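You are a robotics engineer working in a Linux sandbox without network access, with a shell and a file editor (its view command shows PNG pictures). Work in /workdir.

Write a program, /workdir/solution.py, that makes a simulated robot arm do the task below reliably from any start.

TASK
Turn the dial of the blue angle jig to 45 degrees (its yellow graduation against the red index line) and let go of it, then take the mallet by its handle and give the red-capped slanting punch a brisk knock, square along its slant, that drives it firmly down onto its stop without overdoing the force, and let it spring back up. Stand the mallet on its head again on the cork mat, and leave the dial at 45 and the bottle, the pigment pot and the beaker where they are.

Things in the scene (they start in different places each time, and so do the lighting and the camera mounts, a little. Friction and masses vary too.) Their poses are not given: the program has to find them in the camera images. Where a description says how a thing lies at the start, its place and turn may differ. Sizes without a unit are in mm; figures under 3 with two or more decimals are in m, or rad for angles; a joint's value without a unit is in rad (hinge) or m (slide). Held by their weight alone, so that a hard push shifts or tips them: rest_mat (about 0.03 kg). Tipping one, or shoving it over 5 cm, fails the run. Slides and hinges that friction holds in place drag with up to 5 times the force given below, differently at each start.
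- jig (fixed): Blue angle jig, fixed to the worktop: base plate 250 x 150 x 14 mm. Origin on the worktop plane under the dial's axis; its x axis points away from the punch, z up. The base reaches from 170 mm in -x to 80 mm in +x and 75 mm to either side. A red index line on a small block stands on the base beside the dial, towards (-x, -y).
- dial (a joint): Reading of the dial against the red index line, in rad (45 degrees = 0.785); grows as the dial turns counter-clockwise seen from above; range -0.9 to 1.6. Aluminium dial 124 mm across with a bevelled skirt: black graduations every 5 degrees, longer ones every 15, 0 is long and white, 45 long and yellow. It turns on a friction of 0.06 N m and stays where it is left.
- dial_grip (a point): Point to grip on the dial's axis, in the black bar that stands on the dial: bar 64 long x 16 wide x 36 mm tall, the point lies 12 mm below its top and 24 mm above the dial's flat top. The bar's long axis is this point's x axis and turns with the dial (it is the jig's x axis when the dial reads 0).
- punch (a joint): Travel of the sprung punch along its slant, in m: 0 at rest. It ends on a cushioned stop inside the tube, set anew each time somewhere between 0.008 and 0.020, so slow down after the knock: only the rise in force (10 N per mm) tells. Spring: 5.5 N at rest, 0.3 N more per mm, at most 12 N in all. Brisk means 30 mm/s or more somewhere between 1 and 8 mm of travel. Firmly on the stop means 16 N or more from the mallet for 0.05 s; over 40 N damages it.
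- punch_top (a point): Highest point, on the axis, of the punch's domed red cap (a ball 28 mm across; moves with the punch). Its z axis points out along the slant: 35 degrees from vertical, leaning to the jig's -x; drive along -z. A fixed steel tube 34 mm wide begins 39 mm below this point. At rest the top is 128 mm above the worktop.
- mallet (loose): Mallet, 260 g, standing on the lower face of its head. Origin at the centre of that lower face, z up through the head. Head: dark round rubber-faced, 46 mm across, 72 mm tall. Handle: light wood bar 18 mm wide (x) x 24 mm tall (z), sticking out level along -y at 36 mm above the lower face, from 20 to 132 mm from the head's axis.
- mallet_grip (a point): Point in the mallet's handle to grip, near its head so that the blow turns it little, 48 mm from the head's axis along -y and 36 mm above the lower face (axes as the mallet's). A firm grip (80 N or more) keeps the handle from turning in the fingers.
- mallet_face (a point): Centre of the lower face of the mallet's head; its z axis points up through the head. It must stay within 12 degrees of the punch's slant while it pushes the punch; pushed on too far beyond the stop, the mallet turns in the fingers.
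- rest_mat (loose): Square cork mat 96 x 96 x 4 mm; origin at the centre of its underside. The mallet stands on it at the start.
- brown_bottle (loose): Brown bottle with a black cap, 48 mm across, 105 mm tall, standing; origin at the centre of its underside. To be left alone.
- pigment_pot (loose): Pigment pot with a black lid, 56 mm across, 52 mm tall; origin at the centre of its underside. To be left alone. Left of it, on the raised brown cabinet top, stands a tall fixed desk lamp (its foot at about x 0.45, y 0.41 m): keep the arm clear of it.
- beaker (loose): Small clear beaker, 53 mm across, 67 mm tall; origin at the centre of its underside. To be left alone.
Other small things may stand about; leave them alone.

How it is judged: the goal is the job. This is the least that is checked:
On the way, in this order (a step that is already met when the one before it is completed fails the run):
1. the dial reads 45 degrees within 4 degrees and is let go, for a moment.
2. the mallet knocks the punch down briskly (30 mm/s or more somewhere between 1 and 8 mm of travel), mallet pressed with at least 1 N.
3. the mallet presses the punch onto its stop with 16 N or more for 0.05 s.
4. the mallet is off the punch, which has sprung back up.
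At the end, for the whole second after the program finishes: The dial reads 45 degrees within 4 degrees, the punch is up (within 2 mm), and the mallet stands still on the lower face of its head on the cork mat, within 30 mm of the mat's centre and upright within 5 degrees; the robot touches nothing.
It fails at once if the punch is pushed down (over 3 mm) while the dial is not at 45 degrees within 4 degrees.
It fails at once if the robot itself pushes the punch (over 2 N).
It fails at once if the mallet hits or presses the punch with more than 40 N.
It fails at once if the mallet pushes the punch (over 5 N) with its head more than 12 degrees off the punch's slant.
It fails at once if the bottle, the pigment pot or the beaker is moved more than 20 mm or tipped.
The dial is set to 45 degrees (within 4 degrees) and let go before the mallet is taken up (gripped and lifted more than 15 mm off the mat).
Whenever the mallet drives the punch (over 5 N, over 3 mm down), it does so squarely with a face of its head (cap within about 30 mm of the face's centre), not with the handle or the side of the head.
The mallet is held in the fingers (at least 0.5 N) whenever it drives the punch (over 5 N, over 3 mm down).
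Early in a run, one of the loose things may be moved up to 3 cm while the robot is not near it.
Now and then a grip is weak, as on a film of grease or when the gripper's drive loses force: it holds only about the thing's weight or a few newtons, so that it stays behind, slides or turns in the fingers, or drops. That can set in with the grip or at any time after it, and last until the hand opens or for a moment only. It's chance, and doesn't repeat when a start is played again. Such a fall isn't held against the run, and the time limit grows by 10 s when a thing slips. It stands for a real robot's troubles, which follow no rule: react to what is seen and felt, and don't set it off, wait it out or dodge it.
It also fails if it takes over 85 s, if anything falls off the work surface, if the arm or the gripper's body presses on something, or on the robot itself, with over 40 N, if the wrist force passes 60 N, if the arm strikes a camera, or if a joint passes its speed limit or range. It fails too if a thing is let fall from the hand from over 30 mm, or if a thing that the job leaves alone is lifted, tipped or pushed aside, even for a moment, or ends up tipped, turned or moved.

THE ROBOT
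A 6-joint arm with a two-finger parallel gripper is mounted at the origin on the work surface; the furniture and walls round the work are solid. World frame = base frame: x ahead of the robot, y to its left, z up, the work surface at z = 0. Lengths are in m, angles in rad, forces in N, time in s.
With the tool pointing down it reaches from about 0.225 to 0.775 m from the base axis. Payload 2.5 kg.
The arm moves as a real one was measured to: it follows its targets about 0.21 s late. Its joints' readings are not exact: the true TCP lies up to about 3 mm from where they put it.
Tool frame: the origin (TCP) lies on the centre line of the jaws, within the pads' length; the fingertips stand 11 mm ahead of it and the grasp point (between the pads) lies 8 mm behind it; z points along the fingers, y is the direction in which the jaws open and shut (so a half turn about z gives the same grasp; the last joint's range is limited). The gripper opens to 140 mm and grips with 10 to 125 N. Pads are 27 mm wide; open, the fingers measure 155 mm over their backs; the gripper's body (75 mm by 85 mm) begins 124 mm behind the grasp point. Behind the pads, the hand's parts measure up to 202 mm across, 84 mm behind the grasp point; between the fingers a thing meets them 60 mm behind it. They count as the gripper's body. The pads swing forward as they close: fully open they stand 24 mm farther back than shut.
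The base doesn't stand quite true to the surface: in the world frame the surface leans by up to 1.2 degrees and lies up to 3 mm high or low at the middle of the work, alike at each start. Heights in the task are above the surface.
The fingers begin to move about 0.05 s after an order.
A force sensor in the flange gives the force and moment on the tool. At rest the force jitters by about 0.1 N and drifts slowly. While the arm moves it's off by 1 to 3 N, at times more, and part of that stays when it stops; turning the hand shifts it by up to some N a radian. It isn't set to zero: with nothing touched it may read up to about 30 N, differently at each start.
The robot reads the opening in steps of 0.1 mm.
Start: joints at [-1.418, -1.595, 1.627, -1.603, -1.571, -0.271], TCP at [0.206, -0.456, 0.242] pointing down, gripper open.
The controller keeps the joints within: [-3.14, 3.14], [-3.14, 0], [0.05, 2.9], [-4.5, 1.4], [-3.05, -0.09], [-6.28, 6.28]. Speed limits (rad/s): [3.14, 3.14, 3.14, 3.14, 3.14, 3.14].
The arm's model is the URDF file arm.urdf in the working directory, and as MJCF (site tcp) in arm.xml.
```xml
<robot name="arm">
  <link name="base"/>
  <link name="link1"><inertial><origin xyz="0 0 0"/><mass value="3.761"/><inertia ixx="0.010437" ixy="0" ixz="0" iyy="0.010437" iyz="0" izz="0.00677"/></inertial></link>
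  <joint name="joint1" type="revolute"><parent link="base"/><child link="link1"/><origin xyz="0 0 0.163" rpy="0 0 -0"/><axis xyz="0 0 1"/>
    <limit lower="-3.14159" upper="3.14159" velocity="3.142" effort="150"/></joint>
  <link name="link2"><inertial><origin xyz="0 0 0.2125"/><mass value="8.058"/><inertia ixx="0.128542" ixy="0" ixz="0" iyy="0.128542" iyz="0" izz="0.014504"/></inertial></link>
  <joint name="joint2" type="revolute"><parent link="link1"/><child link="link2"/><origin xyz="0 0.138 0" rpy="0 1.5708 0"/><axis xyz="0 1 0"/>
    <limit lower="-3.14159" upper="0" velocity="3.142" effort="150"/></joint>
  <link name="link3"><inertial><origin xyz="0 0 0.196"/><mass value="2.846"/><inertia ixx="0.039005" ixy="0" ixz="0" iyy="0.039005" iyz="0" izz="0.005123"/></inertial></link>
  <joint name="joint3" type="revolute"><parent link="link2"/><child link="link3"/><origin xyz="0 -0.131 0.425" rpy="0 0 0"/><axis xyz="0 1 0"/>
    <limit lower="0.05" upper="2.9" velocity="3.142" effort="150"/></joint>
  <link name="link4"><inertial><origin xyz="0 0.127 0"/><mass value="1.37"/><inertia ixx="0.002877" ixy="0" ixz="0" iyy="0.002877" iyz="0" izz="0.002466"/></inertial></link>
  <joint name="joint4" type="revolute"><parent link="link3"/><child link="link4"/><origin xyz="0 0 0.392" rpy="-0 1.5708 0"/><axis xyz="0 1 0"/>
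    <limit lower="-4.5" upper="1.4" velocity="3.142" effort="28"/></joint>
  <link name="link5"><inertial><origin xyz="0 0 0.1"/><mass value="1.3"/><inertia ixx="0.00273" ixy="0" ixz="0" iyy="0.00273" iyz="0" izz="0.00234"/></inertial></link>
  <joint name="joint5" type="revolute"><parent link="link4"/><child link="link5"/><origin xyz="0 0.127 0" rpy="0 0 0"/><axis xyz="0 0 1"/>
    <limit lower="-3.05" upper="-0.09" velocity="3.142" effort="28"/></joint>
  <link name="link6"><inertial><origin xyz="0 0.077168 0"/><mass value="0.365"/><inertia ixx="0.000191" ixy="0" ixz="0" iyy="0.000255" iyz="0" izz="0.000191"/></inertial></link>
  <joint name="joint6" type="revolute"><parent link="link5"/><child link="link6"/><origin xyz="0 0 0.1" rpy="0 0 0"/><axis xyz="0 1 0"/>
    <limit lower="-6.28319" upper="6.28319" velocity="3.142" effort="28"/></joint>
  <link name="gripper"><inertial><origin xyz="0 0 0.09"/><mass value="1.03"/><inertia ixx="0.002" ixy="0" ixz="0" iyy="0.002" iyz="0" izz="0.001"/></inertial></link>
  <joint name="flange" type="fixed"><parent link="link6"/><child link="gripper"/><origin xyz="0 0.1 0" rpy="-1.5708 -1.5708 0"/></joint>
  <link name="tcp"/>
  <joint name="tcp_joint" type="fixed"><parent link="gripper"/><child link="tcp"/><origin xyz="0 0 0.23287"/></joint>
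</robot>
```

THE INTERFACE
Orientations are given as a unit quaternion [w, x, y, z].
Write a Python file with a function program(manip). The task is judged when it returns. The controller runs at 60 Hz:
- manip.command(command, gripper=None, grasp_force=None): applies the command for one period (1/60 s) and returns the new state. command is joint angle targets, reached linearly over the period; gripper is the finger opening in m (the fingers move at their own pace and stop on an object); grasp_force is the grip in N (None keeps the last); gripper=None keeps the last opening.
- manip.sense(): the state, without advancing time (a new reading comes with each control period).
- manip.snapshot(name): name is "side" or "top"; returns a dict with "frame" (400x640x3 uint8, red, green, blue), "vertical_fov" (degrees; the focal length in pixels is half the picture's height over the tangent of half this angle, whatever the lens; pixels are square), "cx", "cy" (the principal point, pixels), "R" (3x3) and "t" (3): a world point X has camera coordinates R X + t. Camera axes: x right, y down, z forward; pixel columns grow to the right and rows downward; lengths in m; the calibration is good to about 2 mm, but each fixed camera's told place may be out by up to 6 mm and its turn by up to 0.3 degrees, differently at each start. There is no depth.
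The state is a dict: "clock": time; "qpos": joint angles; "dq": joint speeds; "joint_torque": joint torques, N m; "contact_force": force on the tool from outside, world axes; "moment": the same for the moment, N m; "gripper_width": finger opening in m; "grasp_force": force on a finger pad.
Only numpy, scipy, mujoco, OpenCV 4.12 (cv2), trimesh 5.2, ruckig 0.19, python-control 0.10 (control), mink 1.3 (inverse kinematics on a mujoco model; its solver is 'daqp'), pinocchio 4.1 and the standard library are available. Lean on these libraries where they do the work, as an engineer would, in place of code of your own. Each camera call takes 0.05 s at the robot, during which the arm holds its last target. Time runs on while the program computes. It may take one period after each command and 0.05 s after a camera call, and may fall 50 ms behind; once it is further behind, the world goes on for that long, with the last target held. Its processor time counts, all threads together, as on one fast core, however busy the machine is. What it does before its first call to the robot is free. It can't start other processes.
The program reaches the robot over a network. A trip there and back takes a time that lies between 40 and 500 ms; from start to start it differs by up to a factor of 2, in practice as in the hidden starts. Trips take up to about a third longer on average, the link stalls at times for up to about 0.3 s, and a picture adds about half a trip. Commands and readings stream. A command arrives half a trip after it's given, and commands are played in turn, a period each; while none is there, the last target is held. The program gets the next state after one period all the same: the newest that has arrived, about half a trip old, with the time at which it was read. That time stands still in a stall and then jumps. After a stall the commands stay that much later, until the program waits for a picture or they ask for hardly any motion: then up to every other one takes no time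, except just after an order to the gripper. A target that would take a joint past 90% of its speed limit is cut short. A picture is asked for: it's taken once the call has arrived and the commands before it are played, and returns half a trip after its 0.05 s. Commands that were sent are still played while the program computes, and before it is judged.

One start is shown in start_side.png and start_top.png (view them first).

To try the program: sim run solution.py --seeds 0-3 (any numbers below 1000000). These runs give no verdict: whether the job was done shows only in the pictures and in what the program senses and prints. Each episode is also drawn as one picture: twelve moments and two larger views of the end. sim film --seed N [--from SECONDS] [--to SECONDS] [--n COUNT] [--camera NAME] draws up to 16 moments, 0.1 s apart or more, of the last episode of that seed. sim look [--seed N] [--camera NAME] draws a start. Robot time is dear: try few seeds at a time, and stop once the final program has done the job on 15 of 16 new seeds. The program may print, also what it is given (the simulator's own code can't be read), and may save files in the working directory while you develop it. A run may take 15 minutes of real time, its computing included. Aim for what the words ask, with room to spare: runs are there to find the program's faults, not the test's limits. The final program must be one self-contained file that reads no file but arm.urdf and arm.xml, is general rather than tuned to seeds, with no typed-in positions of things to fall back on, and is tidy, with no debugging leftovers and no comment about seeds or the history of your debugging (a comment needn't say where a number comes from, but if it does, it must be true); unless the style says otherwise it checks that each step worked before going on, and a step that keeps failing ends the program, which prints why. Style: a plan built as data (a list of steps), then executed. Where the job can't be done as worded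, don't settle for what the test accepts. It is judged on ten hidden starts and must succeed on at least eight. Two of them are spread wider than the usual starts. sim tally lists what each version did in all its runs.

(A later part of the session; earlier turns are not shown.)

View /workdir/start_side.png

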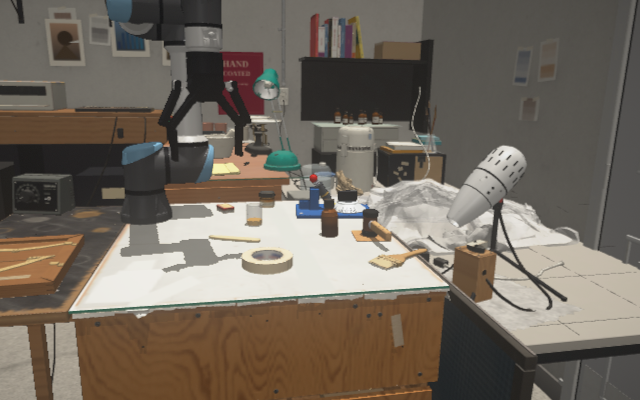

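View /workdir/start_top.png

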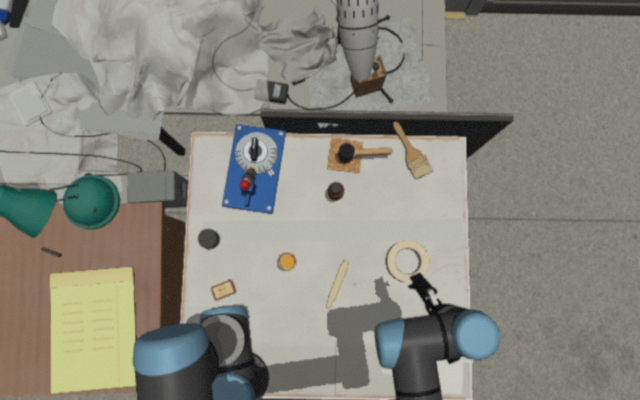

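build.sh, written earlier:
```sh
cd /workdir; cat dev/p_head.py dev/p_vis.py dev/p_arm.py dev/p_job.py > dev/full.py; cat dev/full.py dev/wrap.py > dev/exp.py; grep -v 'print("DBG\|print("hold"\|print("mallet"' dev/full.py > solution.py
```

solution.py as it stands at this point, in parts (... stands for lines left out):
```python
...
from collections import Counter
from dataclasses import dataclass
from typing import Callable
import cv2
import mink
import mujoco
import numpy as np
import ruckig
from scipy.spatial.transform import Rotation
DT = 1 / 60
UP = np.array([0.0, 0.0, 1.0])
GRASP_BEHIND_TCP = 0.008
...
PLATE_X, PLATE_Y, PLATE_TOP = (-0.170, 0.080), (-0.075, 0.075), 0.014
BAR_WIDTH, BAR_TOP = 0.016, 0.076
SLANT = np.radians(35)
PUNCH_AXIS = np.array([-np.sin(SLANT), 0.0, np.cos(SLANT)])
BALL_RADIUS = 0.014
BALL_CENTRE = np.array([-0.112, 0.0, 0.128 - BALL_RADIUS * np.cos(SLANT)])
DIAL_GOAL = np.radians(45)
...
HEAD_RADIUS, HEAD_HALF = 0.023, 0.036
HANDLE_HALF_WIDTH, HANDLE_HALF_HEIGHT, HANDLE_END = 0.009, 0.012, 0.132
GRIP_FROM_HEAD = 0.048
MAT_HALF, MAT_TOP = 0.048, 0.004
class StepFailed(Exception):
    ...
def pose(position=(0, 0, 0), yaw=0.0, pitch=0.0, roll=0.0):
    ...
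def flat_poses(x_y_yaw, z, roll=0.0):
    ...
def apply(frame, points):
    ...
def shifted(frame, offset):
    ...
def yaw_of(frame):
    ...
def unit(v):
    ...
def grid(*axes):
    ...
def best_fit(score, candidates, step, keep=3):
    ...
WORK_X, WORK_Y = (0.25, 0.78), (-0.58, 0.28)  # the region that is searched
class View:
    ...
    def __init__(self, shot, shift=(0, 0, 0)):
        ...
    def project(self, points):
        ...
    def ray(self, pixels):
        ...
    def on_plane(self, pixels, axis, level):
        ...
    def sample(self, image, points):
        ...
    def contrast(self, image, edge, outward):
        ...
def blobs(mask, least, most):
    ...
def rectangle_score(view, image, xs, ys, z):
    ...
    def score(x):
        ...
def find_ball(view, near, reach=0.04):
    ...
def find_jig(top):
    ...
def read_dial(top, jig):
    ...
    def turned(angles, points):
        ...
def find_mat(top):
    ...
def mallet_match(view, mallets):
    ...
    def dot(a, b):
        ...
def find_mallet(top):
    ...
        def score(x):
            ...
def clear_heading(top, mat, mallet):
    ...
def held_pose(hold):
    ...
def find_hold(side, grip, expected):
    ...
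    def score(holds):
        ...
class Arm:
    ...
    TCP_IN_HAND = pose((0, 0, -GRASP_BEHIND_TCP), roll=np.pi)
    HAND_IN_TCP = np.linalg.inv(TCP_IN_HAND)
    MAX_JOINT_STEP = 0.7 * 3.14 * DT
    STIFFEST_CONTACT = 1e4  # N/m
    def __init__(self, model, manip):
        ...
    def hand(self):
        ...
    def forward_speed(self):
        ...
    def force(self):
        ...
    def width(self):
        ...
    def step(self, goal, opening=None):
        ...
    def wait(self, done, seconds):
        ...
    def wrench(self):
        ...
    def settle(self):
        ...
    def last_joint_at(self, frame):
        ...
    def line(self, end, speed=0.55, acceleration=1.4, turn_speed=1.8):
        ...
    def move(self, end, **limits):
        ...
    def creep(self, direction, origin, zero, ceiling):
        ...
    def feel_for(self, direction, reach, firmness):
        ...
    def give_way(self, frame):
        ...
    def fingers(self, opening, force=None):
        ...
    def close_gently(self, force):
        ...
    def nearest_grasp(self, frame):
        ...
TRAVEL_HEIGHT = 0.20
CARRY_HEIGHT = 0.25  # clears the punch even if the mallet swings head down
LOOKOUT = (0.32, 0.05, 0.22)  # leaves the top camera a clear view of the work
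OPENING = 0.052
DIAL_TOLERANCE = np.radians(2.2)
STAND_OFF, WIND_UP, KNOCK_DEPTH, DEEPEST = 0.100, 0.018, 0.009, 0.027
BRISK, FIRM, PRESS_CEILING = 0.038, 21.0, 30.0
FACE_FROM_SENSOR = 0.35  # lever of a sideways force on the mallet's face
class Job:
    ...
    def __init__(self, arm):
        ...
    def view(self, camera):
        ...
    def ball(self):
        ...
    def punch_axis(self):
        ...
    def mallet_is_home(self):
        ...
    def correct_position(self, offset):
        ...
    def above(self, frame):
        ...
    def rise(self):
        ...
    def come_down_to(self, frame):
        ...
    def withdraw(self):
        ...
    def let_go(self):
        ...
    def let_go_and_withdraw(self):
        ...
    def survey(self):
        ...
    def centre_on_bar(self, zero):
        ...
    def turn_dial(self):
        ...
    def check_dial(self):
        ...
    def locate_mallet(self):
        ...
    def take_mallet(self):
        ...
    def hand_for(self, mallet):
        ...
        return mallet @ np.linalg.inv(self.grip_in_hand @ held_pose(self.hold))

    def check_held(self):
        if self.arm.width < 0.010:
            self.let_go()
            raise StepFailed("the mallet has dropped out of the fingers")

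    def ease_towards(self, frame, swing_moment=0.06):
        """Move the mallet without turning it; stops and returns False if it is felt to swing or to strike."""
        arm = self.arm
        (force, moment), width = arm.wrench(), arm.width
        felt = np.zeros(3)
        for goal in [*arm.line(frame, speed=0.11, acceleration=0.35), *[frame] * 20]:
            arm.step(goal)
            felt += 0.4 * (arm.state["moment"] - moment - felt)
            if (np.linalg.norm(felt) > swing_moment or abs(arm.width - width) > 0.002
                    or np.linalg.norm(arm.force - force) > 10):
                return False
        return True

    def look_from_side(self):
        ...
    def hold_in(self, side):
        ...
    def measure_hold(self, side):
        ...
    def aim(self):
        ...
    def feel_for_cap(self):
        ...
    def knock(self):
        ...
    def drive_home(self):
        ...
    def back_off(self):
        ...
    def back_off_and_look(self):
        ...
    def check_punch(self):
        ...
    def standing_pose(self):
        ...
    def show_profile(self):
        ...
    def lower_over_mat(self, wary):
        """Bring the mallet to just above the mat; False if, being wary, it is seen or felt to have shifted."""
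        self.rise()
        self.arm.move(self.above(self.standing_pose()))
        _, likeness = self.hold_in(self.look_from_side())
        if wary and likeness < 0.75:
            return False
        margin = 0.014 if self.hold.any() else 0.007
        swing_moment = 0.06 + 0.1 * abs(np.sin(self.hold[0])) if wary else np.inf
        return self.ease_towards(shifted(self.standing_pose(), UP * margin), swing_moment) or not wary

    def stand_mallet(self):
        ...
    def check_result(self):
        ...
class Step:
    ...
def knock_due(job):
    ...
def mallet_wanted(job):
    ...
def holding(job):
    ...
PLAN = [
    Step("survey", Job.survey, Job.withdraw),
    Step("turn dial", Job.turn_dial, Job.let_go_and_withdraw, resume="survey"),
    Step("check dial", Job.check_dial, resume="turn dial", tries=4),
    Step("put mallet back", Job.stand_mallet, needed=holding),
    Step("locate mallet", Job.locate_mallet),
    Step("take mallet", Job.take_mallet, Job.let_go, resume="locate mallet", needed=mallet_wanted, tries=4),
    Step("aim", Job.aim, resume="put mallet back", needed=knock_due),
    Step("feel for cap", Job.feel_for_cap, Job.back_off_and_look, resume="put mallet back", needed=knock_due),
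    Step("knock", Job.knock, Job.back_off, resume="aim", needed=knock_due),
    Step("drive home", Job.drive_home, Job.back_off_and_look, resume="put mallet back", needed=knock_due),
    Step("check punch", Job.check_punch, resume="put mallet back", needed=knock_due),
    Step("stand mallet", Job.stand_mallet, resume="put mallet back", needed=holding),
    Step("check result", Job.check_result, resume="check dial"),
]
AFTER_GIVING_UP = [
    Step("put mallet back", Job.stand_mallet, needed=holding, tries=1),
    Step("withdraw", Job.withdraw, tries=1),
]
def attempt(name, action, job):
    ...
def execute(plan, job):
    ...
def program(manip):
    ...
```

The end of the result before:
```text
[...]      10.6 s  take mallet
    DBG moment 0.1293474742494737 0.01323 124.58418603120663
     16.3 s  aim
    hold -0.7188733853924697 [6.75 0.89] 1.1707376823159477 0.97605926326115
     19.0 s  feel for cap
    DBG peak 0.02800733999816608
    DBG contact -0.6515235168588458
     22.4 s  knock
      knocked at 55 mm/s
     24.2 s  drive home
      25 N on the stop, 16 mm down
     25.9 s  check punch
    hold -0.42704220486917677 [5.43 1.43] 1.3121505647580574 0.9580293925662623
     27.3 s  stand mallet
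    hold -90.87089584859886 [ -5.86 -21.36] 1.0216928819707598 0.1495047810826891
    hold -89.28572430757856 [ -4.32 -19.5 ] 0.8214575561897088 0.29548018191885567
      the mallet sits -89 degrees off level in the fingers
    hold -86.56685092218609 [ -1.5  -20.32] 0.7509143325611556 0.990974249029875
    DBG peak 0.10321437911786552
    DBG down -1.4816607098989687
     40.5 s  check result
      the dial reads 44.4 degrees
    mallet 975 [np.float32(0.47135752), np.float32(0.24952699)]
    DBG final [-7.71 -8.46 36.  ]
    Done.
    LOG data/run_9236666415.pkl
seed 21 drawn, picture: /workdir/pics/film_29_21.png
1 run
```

```bash
cd /workdir; sim film --seed 21 --from 37 --to 42 --n 8; python - <<'E'
import re
s=open('dev/p_job.py').read()
s=s.replace("swing_moment = 0.06 + 0.1 *","swing_moment = 0.07 + 0.1 *").replace("swing_moment=0.06","swing_moment=0.07")
open('dev/p_job.py','w').write(s)
E
sh dev/build.sh; cat solution.py
```

View /workdir/pics/film_29_21.png

```text
picture: /workdir/pics/part_3_21.png
"""Set the angle jig's dial to 45 degrees, knock its punch with the mallet, stand the mallet back."""
from collections import Counter
from dataclasses import dataclass
from typing import Callable

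import cv2
import mink
import mujoco
import numpy as np
import ruckig
from scipy.spatial.transform import Rotation

DT = 1 / 60
UP = np.array([0.0, 0.0, 1.0])
GRASP_BEHIND_TCP = 0.008

# Jig, in its own frame.
PLATE_X, PLATE_Y, PLATE_TOP = (-0.170, 0.080), (-0.075, 0.075), 0.014
BAR_WIDTH, BAR_TOP = 0.016, 0.076
SLANT = np.radians(35)
PUNCH_AXIS = np.array([-np.sin(SLANT), 0.0, np.cos(SLANT)])
BALL_RADIUS = 0.014
BALL_CENTRE = np.array([-0.112, 0.0, 0.128 - BALL_RADIUS * np.cos(SLANT)])
DIAL_GOAL = np.radians(45)

# Mallet. Its frame here lies at the middle of the head: x along the handle, z up through the head.
HEAD_RADIUS, HEAD_HALF = 0.023, 0.036
HANDLE_HALF_WIDTH, HANDLE_HALF_HEIGHT, HANDLE_END = 0.009, 0.012, 0.132
GRIP_FROM_HEAD = 0.048
MAT_HALF, MAT_TOP = 0.048, 0.004


class StepFailed(Exception):
    """A step's check showed that it did not work."""


# ---------------------------------------------------------------- geometry

def pose(position=(0, 0, 0), yaw=0.0, pitch=0.0, roll=0.0):
    """4x4 transform; arrays of arguments give a stack of them."""
    angles = np.stack(np.broadcast_arrays(yaw, pitch, roll), -1)
    position = np.asarray(position, float)
    out = np.zeros(np.broadcast_shapes(angles.shape[:-1], position.shape[:-1]) + (4, 4))
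    out[..., :3, :3] = Rotation.from_euler("ZYX", angles).as_matrix()
    out[..., :3, 3] = position
    out[..., 3, 3] = 1
    return out


def flat_poses(x_y_yaw, z, roll=0.0):
    x, y, yaw = np.asarray(x_y_yaw).T
    return pose(np.stack([x, y, np.full_like(x, z)], -1), yaw, roll=roll)


def apply(frame, points):
    return points @ np.swapaxes(frame[..., :3, :3], -1, -2) + frame[..., None, :3, 3]


def shifted(frame, offset):
    return pose(offset) @ frame


def yaw_of(frame):
    return np.arctan2(frame[1, 0], frame[0, 0])


def unit(v):
    return v / (np.linalg.norm(v, axis=-1, keepdims=True) + 1e-12)


def grid(*axes):
    return np.stack(np.meshgrid(*axes, indexing="ij"), -1).reshape(-1, len(axes))


def best_fit(score, candidates, step, keep=3):
    """Maximise a vectorised score: the best few candidates are refined on ever finer grids."""
    around = grid(*[(-s, 0, s) for s in step])
    best = candidates[np.argsort(-score(candidates))[:keep]]
    for scale in (1, 1, 0.5, 0.5, 0.25, 0.25, 0.12, 0.06):
        trials = best[:, None] + scale * around
        values = score(trials.reshape(-1, len(step))).reshape(len(best), -1)
        best = trials[np.arange(len(best)), values.argmax(1)]
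    winner = values.max(1).argmax()
    return best[winner], values[winner].max()


# ---------------------------------------------------------------- vision

WORK_X, WORK_Y = (0.25, 0.78), (-0.58, 0.28)  # the region that is searched


class View:
    """One picture with its colour maps. `shift` moves the camera's world onto the robot's."""

    def __init__(self, shot, shift=(0, 0, 0)):
        frame = shot["frame"].astype(np.float32)
        self.rotation = np.array(shot["R"])
        self.eye = shift - self.rotation.T @ np.array(shot["t"])
        self.focal = frame.shape[0] / 2 / np.tan(np.radians(shot["vertical_fov"]) / 2)
        self.centre = np.array([shot["cx"], shot["cy"]])
        worktop = self.sample(frame, grid(np.linspace(0.3, 0.65, 20), np.linspace(-0.4, 0.2, 30), [0]))
        brightness = worktop.sum(1)
        white = np.median(worktop[brightness >= np.median(brightness)], axis=0)
        self.rgb = frame / white
        r, g, b = cv2.split(self.rgb)
        self.dark = np.clip((0.65 - np.maximum(np.maximum(r, g), b)) / 0.45, 0, 1)
        self.blue = np.clip(b - r, 0, None)
        self.red = np.clip(r - np.maximum(g, b), 0, None) / (r + 0.2)
        self.yellow = np.minimum(r, g) - b
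        self.wood = np.clip((r - b) / 0.45, 0, 1)

    def project(self, points):
        local = (points - self.eye) @ self.rotation.T
        return local[..., :2] / local[..., 2:] * self.focal + self.centre

    def ray(self, pixels):
        ahead = np.ones(pixels.shape[:-1] + (1,))
        return unit(np.concatenate([(pixels - self.centre) / self.focal, ahead], -1) @ self.rotation)

    def on_plane(self, pixels, axis, level):
        """Where the pixels' rays meet the plane on which world coordinate `axis` equals `level`."""
        ray = self.ray(pixels)
        return self.eye + ray * (level - self.eye[axis]) / ray[..., axis, None]

    def sample(self, image, points):
        pixels = self.project(points).astype(np.float32)
        values = cv2.remap(image, pixels.reshape(len(pixels), -1, 2), None, cv2.INTER_LINEAR)
        return values.reshape(pixels.shape[:-1] + image.shape[2:])

    def contrast(self, image, edge, outward):
        """How much stronger the map is just inside each point of an outline than just outside."""
        gap = outward * 1.2 * np.linalg.norm(edge.reshape(-1, 3)[0] - self.eye) / self.focal
        return self.sample(image, edge - gap) - self.sample(image, edge + gap)


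def blobs(mask, least, most):
    count, labels, stats, _ = cv2.connectedComponentsWithStats(mask.astype(np.uint8))
    return [np.argwhere(labels == i)[:, ::-1] for i in range(1, count) if least <= stats[i, 4] <= most]


def rectangle_score(view, image, xs, ys, z):
    """Score of x, y, yaw for a level rectangle that stands out in the map."""
    along = np.linspace(0.06, 0.94, 16)
    corners = np.array([[xs[0], ys[0], 0], [xs[1], ys[0], 0], [xs[1], ys[1], 0], [xs[0], ys[1], 0]])
    sides = np.roll(corners, -1, 0) - corners
    edge = (corners[:, None] + along[:, None] * sides[:, None]).reshape(-1, 3)
    outward = np.repeat(unit(np.cross(sides, UP)), len(along), 0)

    def score(x):
        frames = flat_poses(x, z)
        points = apply(frames, edge)
        return view.contrast(image, points, apply(frames, edge + outward) - points).mean(1)
    return score


def find_ball(view, near, reach=0.04):
    """Pixel of the red cap's centre, looked for within `reach` of a world point."""
    pixel = view.project(near)
    scale = view.focal / np.linalg.norm(near - view.eye)
    found = [b for b in blobs(view.red > 0.25, 15, 200) if np.linalg.norm(b.mean(0) - pixel) < reach * scale]
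    if not found:
        return None
    blob = max(found, key=len)
    return np.average(blob, axis=0, weights=np.minimum(view.red[blob[:, 1], blob[:, 0]], 0.4) - 0.2)


def find_jig(top):
    """Pose of the jig: the blue plate of the right size, turned so that the red cap is in its place."""
    score = rectangle_score(top, top.blue, PLATE_X, PLATE_Y, PLATE_TOP)
    for blob in blobs(top.blue > 0.15, 1500, 6000):
        centre, size, angle = cv2.minAreaRect(top.on_plane(blob, 2, PLATE_TOP)[:, :2].astype(np.float32))
        if not np.allclose(sorted(size), [np.ptp(PLATE_Y), np.ptp(PLATE_X)], atol=0.025):
            continue
        for yaw in np.radians(angle + (90 if size[0] < size[1] else 0) + np.array([0, 180])):
            origin = centre - np.mean(PLATE_X) * np.array([np.cos(yaw), np.sin(yaw)])
            fit, _ = best_fit(score, np.array([[*origin, yaw]]), (0.002, 0.002, 0.015))
            jig = flat_poses(fit, 0)
            if find_ball(top, apply(jig, BALL_CENTRE)[0], 0.02) is not None:
                return jig
    raise StepFailed("the jig is not to be seen")


def read_dial(top, jig):
    """The dial's reading: the black bar tells it roughly, the yellow graduation finely."""
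    def turned(angles, points):
        return apply(jig @ pose(yaw=angles), points)

    angles = np.radians(np.arange(-55, 95, 0.5))
    bar = grid([-0.028, -0.024, 0.024, 0.028], [-0.005, 0.005], [BAR_TOP - 0.012])
    rough = angles[top.sample(top.dark, turned(angles, bar)).mean(1).argmax()]
    angles = rough + np.radians(np.arange(-14, 14, 0.2))
    radii = np.linspace(0.039, 0.051, 7)
    mark = np.stack([-radii, 0 * radii, np.interp(radii, (0.035, 0.062), (0.040, 0.018))], -1)
    left, on, right = (top.sample(top.yellow, turned(angles + side, mark)).mean(1) for side in (-0.13, 0, 0.13))
    strength = on - (left + right) / 2
    if strength.max() < 0.04:
        raise StepFailed("the dial's yellow graduation is not to be seen")
    return np.average(angles, weights=np.clip(strength - 0.6 * strength.max(), 0, None))


def find_mat(top):
    """Centre of the cork mat, whose middle the mallet may hide."""
    places = grid(np.arange(*WORK_X, 0.006), np.arange(*WORK_Y, 0.006), [MAT_TOP])
    ring = apply(pose(yaw=np.arange(16) * np.pi / 8), np.array([[0.040, 0, 0]]))[:, 0]
    cork = top.sample(top.wood, places[:, None] + ring).mean(1)
    around = top.sample(top.wood, places[:, None] + 1.8 * ring).mean(1)
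    x, y, _ = places[(cork - around).argmax()]
    near = np.arange(-0.016, 0.017, 0.004)
    score = rectangle_score(top, top.wood, (-MAT_HALF, MAT_HALF), (-MAT_HALF, MAT_HALF), MAT_TOP)
    fit, value = best_fit(score, grid(x + near, y + near, np.arange(0, np.pi / 2, 0.1)), (0.002, 0.002, 0.05))
    if value < 0.25:
        raise StepFailed("the cork mat is not to be seen")
    return np.array([fit[0], fit[1], MAT_TOP])


def mallet_match(view, mallets):
    """How well the outlines of the dark head and of the wooden handle fit, for a stack of poses."""
    along, across, axis, middle = (mallets[:, None, :3, i] for i in range(4))
    sight = unit(middle - view.eye)

    def dot(a, b):
        return (a * b).sum(-1, keepdims=True)

    turn = (np.arange(16)[:, None] + 0.5) * np.pi / 8
    sideways = unit(np.cross(sight, axis))
    outward = np.cos(turn) * sideways + np.sin(turn) * np.cross(sight, sideways)
    rise = dot(outward, axis)
    rim = middle + HEAD_HALF * np.sign(rise) * axis + HEAD_RADIUS * unit(outward - rise * axis)
    head = view.contrast(view.dark, rim, outward).mean(1)

    stations = middle + np.linspace(0.035, HANDLE_END - 0.006, 10)[:, None] * along
    sideways = unit(np.cross(sight, along))
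    half = HANDLE_HALF_WIDTH * abs(dot(sideways, across)) + HANDLE_HALF_HEIGHT * abs(dot(sideways, axis))
    flanks = sum(view.contrast(view.wood, stations + s * half * sideways, s * sideways).mean(1) for s in (-1, 1))
    endways = unit(along - dot(along, sight) * sight)
    half = HANDLE_HALF_WIDTH * abs(dot(endways, across)) + HANDLE_HALF_HEIGHT * abs(dot(endways, axis))
    end = view.contrast(view.wood, middle + HANDLE_END * along + half * endways, endways)[:, 0]
    return head, 0.42 * flanks + 0.16 * end


def find_mallet(top):
    """Pose of the mallet on the worktop, and whether it stands on its head or lies on its side."""
    places = grid(np.arange(*WORK_X, 0.005), np.arange(*WORK_Y, 0.005), [HEAD_HALF])
    ring = apply(pose(yaw=np.arange(8) * np.pi / 4), np.array([[0.015, 0, 0]]))[:, 0]
    places = places[top.sample(top.dark, places[:, None] + ring).min(1) > 0.4]
    if not len(places):
        raise StepFailed("the mallet is not to be seen")
    headings = np.arange(-np.pi, np.pi, 0.08)
    reach = apply(pose(yaw=headings), grid([0.075, 0.1, 0.12], [0], [0]))
    handles = np.stack([top.sample(top.wood, places + spot).min(0) for spot in reach[:, :, None]], 1)
    rows, columns = np.nonzero(handles > 0.35)
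    candidates = np.c_[places[rows, :2], headings[columns]]
    if not len(candidates):
        raise StepFailed("the mallet is not to be seen")
    fits = []
    for standing, height, roll in ((True, MAT_TOP + HEAD_HALF, 0), (False, HEAD_RADIUS, np.pi / 2)):
        def score(x):
            head, handle = mallet_match(top, flat_poses(x, height, roll))
            return np.sqrt(np.clip(head, 0, None) * np.clip(handle, 0, None))
        fit, value = best_fit(score, candidates, (0.003, 0.003, 0.04), keep=6)
        fits.append((value, flat_poses(fit, height, roll), standing))
    value, mallet, standing = max(fits, key=lambda fit: fit[0])
    if value < 0.3:
        raise StepFailed("the mallet is not to be seen")
    return mallet, standing


def clear_heading(top, mat, mallet):
    """Direction from the mat, to the arm's right, with the most room for a leaning hand."""
    headings = np.arctan2(mat[1], mat[0]) - np.radians(np.arange(80, 131, 10))
    lane = grid(np.linspace(0.08, 0.24, 17), np.linspace(-0.07, 0.07, 15), [0.03])
    lanes = apply(pose(mat, headings), lane)
    clutter = top.sample(np.maximum(3 * np.maximum(top.dark, top.blue), top.wood), lanes)
    local = apply(np.linalg.inv(mallet), lanes)
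    own_handle = (abs(local[..., 1]) < 0.018) & (local[..., 0] < HANDLE_END + 0.01)
    return headings[np.where(own_handle, 0, clutter).mean(1).argmin()]


def held_pose(hold):
    """The mallet in the frame of its grip, from its pitch in the fingers and its slide along x and z."""
    pitch, x, z = np.asarray(hold, float).T
    return pose(pitch=pitch) @ pose(np.stack([x - GRIP_FROM_HEAD, 0 * x, z], -1))


def find_hold(side, grip, expected):
    """How the mallet sits in the fingers, and how nearly as well (0 to 1) the expected hold fits."""
    def score(holds):
        head, handle = mallet_match(side, grip @ held_pose(holds))
        return head + 1.5 * handle - np.linalg.norm((holds - expected) * (0.05, 2, 2), axis=1)

    slides = np.linspace(-0.008, 0.008, 9)
    near = expected + grid(np.radians([-3, -1, 1, 3]), slides, slides)
    far = grid(np.radians(np.arange(-105, 41, 5)), np.arange(-0.07, 0.016, 0.007), np.arange(-0.024, 0.025, 0.006))
    hold, value = best_fit(score, np.vstack([near, far]), (0.04, 0.003, 0.003), keep=6)
    return hold, score(near).max() / value


# ---------------------------------------------------------------- arm

class Arm:
    """Cartesian motion of the hand frame: origin between the pads, z back along the fingers."""

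    TCP_IN_HAND = pose((0, 0, -GRASP_BEHIND_TCP), roll=np.pi)
    HAND_IN_TCP = np.linalg.inv(TCP_IN_HAND)
    MAX_JOINT_STEP = 0.7 * 3.14 * DT
    STIFFEST_CONTACT = 1e4  # N/m

    def __init__(self, model, manip):
        self.manip = manip
        self.state = manip.sense()
        self.commanded = mink.Configuration(model, np.array(self.state["qpos"]))
        self.measured = mink.Configuration(model)
        self.task = mink.FrameTask("tcp", "site", position_cost=1.0, orientation_cost=1.0)
        self.goal = self.hand()

    def hand(self):
        """The hand's pose at the time of the newest reading."""
        self.measured.update(np.array(self.state["qpos"]))
        return self.measured.get_transform_frame_to_world("tcp", "site").as_matrix() @ self.HAND_IN_TCP

    def forward_speed(self):
        self.measured.update(np.array(self.state["qpos"]))
        return (self.measured.get_frame_jacobian("tcp", "site") @ self.state["dq"])[2]

    @property
    def force(self):
        return np.array(self.state["contact_force"])

    @property
    def width(self):
        return self.state["gripper_width"]

    def step(self, goal, opening=None):
        """Command a pose for one period, or for more if a joint would otherwise be too fast."""
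< truncated lines 336-510 >
...ait(lambda: np.linalg.norm(self.arm.hand()[:3, 3] - LOOKOUT) < 0.03, 2.0)

    def let_go(self):
        self.arm.fingers(OPENING)
        self.grip_in_hand = None
        if not self.arm.wait(lambda: self.arm.width > OPENING - 0.008, 3.0):
            raise StepFailed("the fingers do not open")

    def let_go_and_withdraw(self):
        self.let_go()
        self.withdraw()

    # -- the dial

    def survey(self):
        top, side = self.view("top"), self.view("side")
        self.jig = find_jig(top)
        self.dial = read_dial(top, self.jig)
        pixel = find_ball(side, self.ball)
        if pixel is None:
            raise StepFailed("the side camera does not show the punch's cap")
        # The cameras are brought to agree on the cap; along x each is trusted half.
        disagreement = side.on_plane(pixel, 1, self.ball[1]) - self.ball
        self.shift["side"] = self.shift["side"] - disagreement
        self.correct_position(disagreement * (0.5, 0, 0))

    def centre_on_bar(self, zero):
        """Give way until the bar no longer pushes the hand aside; returns the hand's pose."""
        arm = self.arm
        for _ in range(round(5 / DT)):
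            arm.step(arm.give_way(arm.goal))
            if arm.width < BAR_WIDTH - 0.006:
                raise StepFailed("the fingers closed on nothing")
            if (arm.width < BAR_WIDTH + 0.001 and abs(arm.state["dq"]).max() < 0.02
                    and np.linalg.norm((arm.hand() - arm.goal)[:2, 3]) < 0.0004
                    and abs((arm.force - zero) @ arm.goal[:3, 1]) < 5):
                return arm.hand()
        if arm.width > BAR_WIDTH + 0.003:
            raise StepFailed("the fingers do not close on the bar")
        return arm.hand()

    def turn_dial(self):
        arm = self.arm
        arm.fingers(OPENING + 0.008)
        self.come_down_to(arm.nearest_grasp(self.jig @ pose((0, 0, BAR_TOP - 0.005), self.dial)))
        zero = arm.wrench()[0]
        arm.close_gently(10)
        before = self.centre_on_bar(zero)
        arm.fingers(0.0, 60)
        for frame in arm.line(arm.goal @ pose(yaw=DIAL_GOAL - self.dial), turn_speed=0.5):
            arm.step(arm.give_way(frame))
            if np.linalg.norm((arm.force - zero)[:2]) > 25:
                self.centre_on_bar(zero)
        after = self.centre_on_bar(zero)
        self.let_go()
        # The bar's centre line, felt before and after the turn, crosses itself on the dial's axis.
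        normals = np.array([before[:2, 1], after[:2, 1]])
        misses = [hand[:2, 1] @ (hand - self.jig)[:2, 3] for hand in (before, after)]
        offset = np.linalg.solve(normals.T @ normals + 0.02 * np.eye(2), normals.T @ misses)
        self.correct_position(np.append(offset, 0))

    def check_dial(self):
        self.withdraw()
        self.dial = read_dial(self.view("top"), self.jig)
        print(f"  the dial reads {np.degrees(self.dial):.1f} degrees")
        if abs(self.dial - DIAL_GOAL) > DIAL_TOLERANCE:
            raise StepFailed("the dial is not at 45 degrees")

    # -- the mallet

    def locate_mallet(self):
        self.withdraw()
        top = self.view("top")
        self.mat = find_mat(top)
        self.mallet, standing = find_mallet(top)
        if not standing:
            raise StepFailed("the mallet lies on its side, from where this program cannot stand it up")
        if self.resting_pose is None or self.mallet_is_home():
            self.resting_pose = self.mallet
        self.lean_heading = clear_heading(top, self.mat, self.mallet)

    def take_mallet(self):
        arm = self.arm
        grip = self.mallet @ pose((GRIP_FROM_HEAD, 0, 0))
        hand = arm.nearest_grasp(grip)
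        self.come_down_to(hand)
        empty = arm.wrench()[1]
        arm.close_gently(20)
        arm.wait(lambda: arm.width < 2 * HANDLE_HALF_WIDTH + 0.001, 1.5)
        arm.fingers(0.0, 125)
        if not arm.wait(lambda: arm.state["grasp_force"] > 90, 1.5) or arm.width < 0.010:
            raise StepFailed("the fingers have no firm hold of the handle")
        arm.move(shifted(hand, UP * 0.012), speed=0.06)
        arm.settle()
        weight_moment = (empty - arm.wrench()[1]) @ grip[:3, 1]
        if weight_moment < 0.05 or arm.width < 0.010:
            raise StepFailed("the mallet's head did not come up with the hand")
        self.grip_in_hand, self.hold = np.linalg.inv(hand) @ grip, np.zeros(3)

    def hand_for(self, mallet):
        """The hand's pose that puts the held mallet at a given pose."""
        return mallet @ np.linalg.inv(self.grip_in_hand @ held_pose(self.hold))

    def check_held(self):
        if self.arm.width < 0.010:
            self.let_go()
            raise StepFailed("the mallet has dropped out of the fingers")

    def ease_towards(self, frame, swing_moment=0.07):
        """Move the mallet without turning it; stops and returns False if it is felt to swing or to strike."""
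        arm = self.arm
        (force, moment), width = arm.wrench(), arm.width
        felt = np.zeros(3)
        for goal in [*arm.line(frame, speed=0.11, acceleration=0.35), *[frame] * 20]:
            arm.step(goal)
            felt += 0.4 * (arm.state["moment"] - moment - felt)
            if (np.linalg.norm(felt) > swing_moment or abs(arm.width - width) > 0.002
                    or np.linalg.norm(arm.force - force) > 10):
                return False
        return True

    def look_from_side(self):
        self.arm.settle()
        side = self.view("side")
        self.check_held()
        return side

    def hold_in(self, side):
        return find_hold(side, self.arm.hand() @ self.grip_in_hand, self.hold)

    def measure_hold(self, side):
        """From a view of the mallet's profile: the hold as seen, which is adopted if the mallet has slipped."""
        hold, _ = self.hold_in(side)
        if np.any(abs(hold - self.hold) > (np.radians(5), 0.012, 0.012)):
            print(f"  the mallet sits {np.degrees(hold[0]):.0f} degrees off level in the fingers")
            self.hold = hold
        return hold

    def aim(self):
        """Bring the face square above the cap, handle up the slope so that the side camera sees its profile."""
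        on_cap = self.jig @ pose(BALL_CENTRE + (BALL_RADIUS + HEAD_HALF) * PUNCH_AXIS, pitch=-SLANT)
        self.rise()
        self.arm.move(shifted(self.hand_for(on_cap), STAND_OFF * self.punch_axis))
        _, x, z = self.measure_hold(self.look_from_side())
        if self.hold.any() or self.arm.state["grasp_force"] < 80:
            raise StepFailed("the mallet has slipped in the fingers")
        self.contact = self.hand_for(on_cap @ pose((-x, 0, -z)))

    def feel_for_cap(self):
        """A light touch finds the cap, so that the knock's depth is known to a millimetre."""
        if not self.ease_towards(shifted(self.contact, 0.005 * self.punch_axis)):
            raise StepFailed("the mallet was felt to shift on the way in")
        contact = self.arm.feel_for(-self.punch_axis, reach=0.012, firmness=3.0)
        if contact is None:
            raise StepFailed("the cap was not felt where it was seen")
        self.contact = contact

    def knock(self):
        """Start the stroke: briskly down to where the stop can first be, slowly from there on."""
        arm, axis = self.arm, self.punch_axis
        arm.move(shifted(self.contact, WIND_UP * axis), speed=0.12)
        arm.settle()
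        self.unloaded, cap = arm.wrench(), arm.hand()[:3, 3] - WIND_UP * axis
        arm.move(shifted(self.contact, -KNOCK_DEPTH * axis), speed=0.15, acceleration=2.0)
        self.stroke = arm.creep(-axis, cap, self.unloaded[0], PRESS_CEILING)
        speed = 0.0
        for travel, _ in self.stroke:
            if travel > 0.007:
                break
            if travel > 0.0015:
                speed = max(speed, arm.forward_speed())
        print(f"  knocked at {speed * 1000:.0f} mm/s")
        if speed < BRISK:
            raise StepFailed("the knock was not seen to be brisk")

    def drive_home(self):
        """Carry the same stroke on until the force tells of the stop."""
        pivot = (self.contact @ self.grip_in_hand)[:3, 1]
        firm_since = None
        for travel, push in self.stroke:
            # A mallet that begins to turn in the fingers drags its face across the cap.
            moment = (self.arm.state["moment"] - self.unloaded[1]) @ pivot
            drag = (GRIP_FROM_HEAD * push - moment) / FACE_FROM_SENSOR
            if push < 2.5 or drag > 0.6 + 0.2 * push or travel > DEEPEST:
                raise StepFailed("the mallet gives way in the fingers")
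            now = self.arm.state["clock"]
            firm_since = (firm_since or now) if push > FIRM else None
            if firm_since and now - firm_since > 0.2:
                print(f"  {push:.0f} N on the stop, {travel * 1000:.0f} mm down")
                return
        raise StepFailed("the force did not rise as it does on the stop")

    def back_off(self):
        rest = STAND_OFF - (self.arm.goal - self.contact)[:3, 3] @ self.punch_axis
        self.arm.move(shifted(self.arm.goal, rest * self.punch_axis), speed=0.3)

    def back_off_and_look(self):
        self.back_off()
        self.measure_hold(self.look_from_side())

    def check_punch(self):
        self.back_off()
        self.knocked = True
        side = self.look_from_side()
        self.measure_hold(side)
        pixel = find_ball(side, self.ball)
        if pixel is not None and (self.ball - side.on_plane(pixel, 1, self.ball[1])) @ self.punch_axis > 0.003:
            self.knocked = False
            raise StepFailed("the punch has not sprung back")

    def standing_pose(self):
        """The hand's pose that stands the mallet near the mat's centre, leaning to make up for any slip.

        Of a large slip a part is left as a tilt, from which the mallet falls onto its face by itself.
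        """
        sag = -self.hold[0]
        heading = self.lean_heading if sag > np.radians(25) else yaw_of(self.resting_pose)
        tilt = np.clip(sag - np.radians(50), 0, np.radians(28))
        height = HEAD_HALF * np.cos(tilt) + HEAD_RADIUS * np.sin(tilt)
        aside = (self.resting_pose[:3, 3] - self.mat) * (1, 1, 0)
        spot = self.mat + unit(aside) * min(np.linalg.norm(aside), 0.008) + UP * height
        return self.hand_for(pose(spot, heading, -tilt))

    def show_profile(self):
        """Hold the mallet above the mat with its handle across the side camera's line of sight."""
        self.rise()
        heading = 0.0 if (self.arm.goal @ self.grip_in_hand)[0, 0] > 0 else np.pi
        self.arm.move(pose(self.mat + UP * CARRY_HEIGHT, heading) @ np.linalg.inv(self.grip_in_hand))

    def lower_over_mat(self, wary):
        """Bring the mallet to just above the mat; False if, being wary, it is seen or felt to have shifted."""
        self.rise()
        self.arm.move(self.above(self.standing_pose()))
        _, likeness = self.hold_in(self.look_from_side())
        if wary and likeness < 0.75:
            return False
        margin = 0.014 if self.hold.any() else 0.007
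        swing_moment = 0.07 + 0.1 * abs(np.sin(self.hold[0])) if wary else np.inf
        return self.ease_towards(shifted(self.standing_pose(), UP * margin), swing_moment) or not wary

    def stand_mallet(self):
        self.check_held()
        for wary in (True, True, False):
            if self.lower_over_mat(wary):
                break
            self.show_profile()
            self.measure_hold(self.look_from_side())
        lowest = shifted(self.standing_pose(), -UP * 0.012)
        down = self.arm.feel_for(-UP, reach=(self.arm.goal - lowest)[2, 3], firmness=4.0)
        if down is not None:  # a weak grip lets the mallet come to rest without a felt contact
            self.arm.move(down, speed=0.03)
        self.let_go()

    def check_result(self):
        self.check_dial()
        self.locate_mallet()
        if not self.mallet_is_home():
            raise StepFailed("the mallet does not stand near the mat's centre")


# ---------------------------------------------------------------- the plan

@dataclass(frozen=True)
class Step:
    name: str
    action: Callable
    recover: Callable = None  # run after a failure
    resume: str = None  # the step to go on from after a failure; by default this one
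    needed: Callable = lambda job: True
    tries: int = 3


def knock_due(job):
    return not job.knocked


def mallet_wanted(job):
    return knock_due(job) or not job.mallet_is_home()


def holding(job):
    return job.grip_in_hand is not None


PLAN = [
    Step("survey", Job.survey, Job.withdraw),
    Step("turn dial", Job.turn_dial, Job.let_go_and_withdraw, resume="survey"),
    Step("check dial", Job.check_dial, resume="turn dial", tries=4),
    Step("put mallet back", Job.stand_mallet, needed=holding),
    Step("locate mallet", Job.locate_mallet),
    Step("take mallet", Job.take_mallet, Job.let_go, resume="locate mallet", needed=mallet_wanted, tries=4),
    Step("aim", Job.aim, resume="put mallet back", needed=knock_due),
    Step("feel for cap", Job.feel_for_cap, Job.back_off_and_look, resume="put mallet back", needed=knock_due),
    Step("knock", Job.knock, Job.back_off, resume="aim", needed=knock_due),
    Step("drive home", Job.drive_home, Job.back_off_and_look, resume="put mallet back", needed=knock_due),
    Step("check punch", Job.check_punch, resume="put mallet back", needed=knock_due),
    Step("stand mallet", Job.stand_mallet, resume="put mallet back", needed=holding),
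    Step("check result", Job.check_result, resume="check dial"),
]

AFTER_GIVING_UP = [
    Step("put mallet back", Job.stand_mallet, needed=holding, tries=1),
    Step("withdraw", Job.withdraw, tries=1),
]


def attempt(name, action, job):
    """Run an action; returns why it failed, or None."""
    print(f"{job.arm.state['clock']:5.1f} s  {name}")
    try:
        action(job)
    except StepFailed as why:
        print(f"  failed: {why}")
        return why
    return None


def execute(plan, job):
    """Run a plan's steps in turn; False if one of them keeps failing."""
    names = [step.name for step in plan]
    failures = Counter()
    index = 0
    while index < len(plan):
        step = plan[index]
        why = attempt(step.name, step.action, job) if step.needed(job) else None
        if why is None:
            index += 1
            continue
        if step.recover:
            attempt("recover", step.recover, job)
        failures[step.name] += 1
        if failures[step.name] == step.tries:
            print(f"Giving up: '{step.name}' failed {step.tries} times; last because {why}.")
            return False
        index = names.index(step.resume or step.name)
    return True


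def program(manip):
    model = mujoco.MjModel.from_xml_path("arm.xml")
    job = Job(Arm(model, manip))
    if execute(PLAN, job):
        print("Done.")
    else:
        execute(AFTER_GIVING_UP, job)
```

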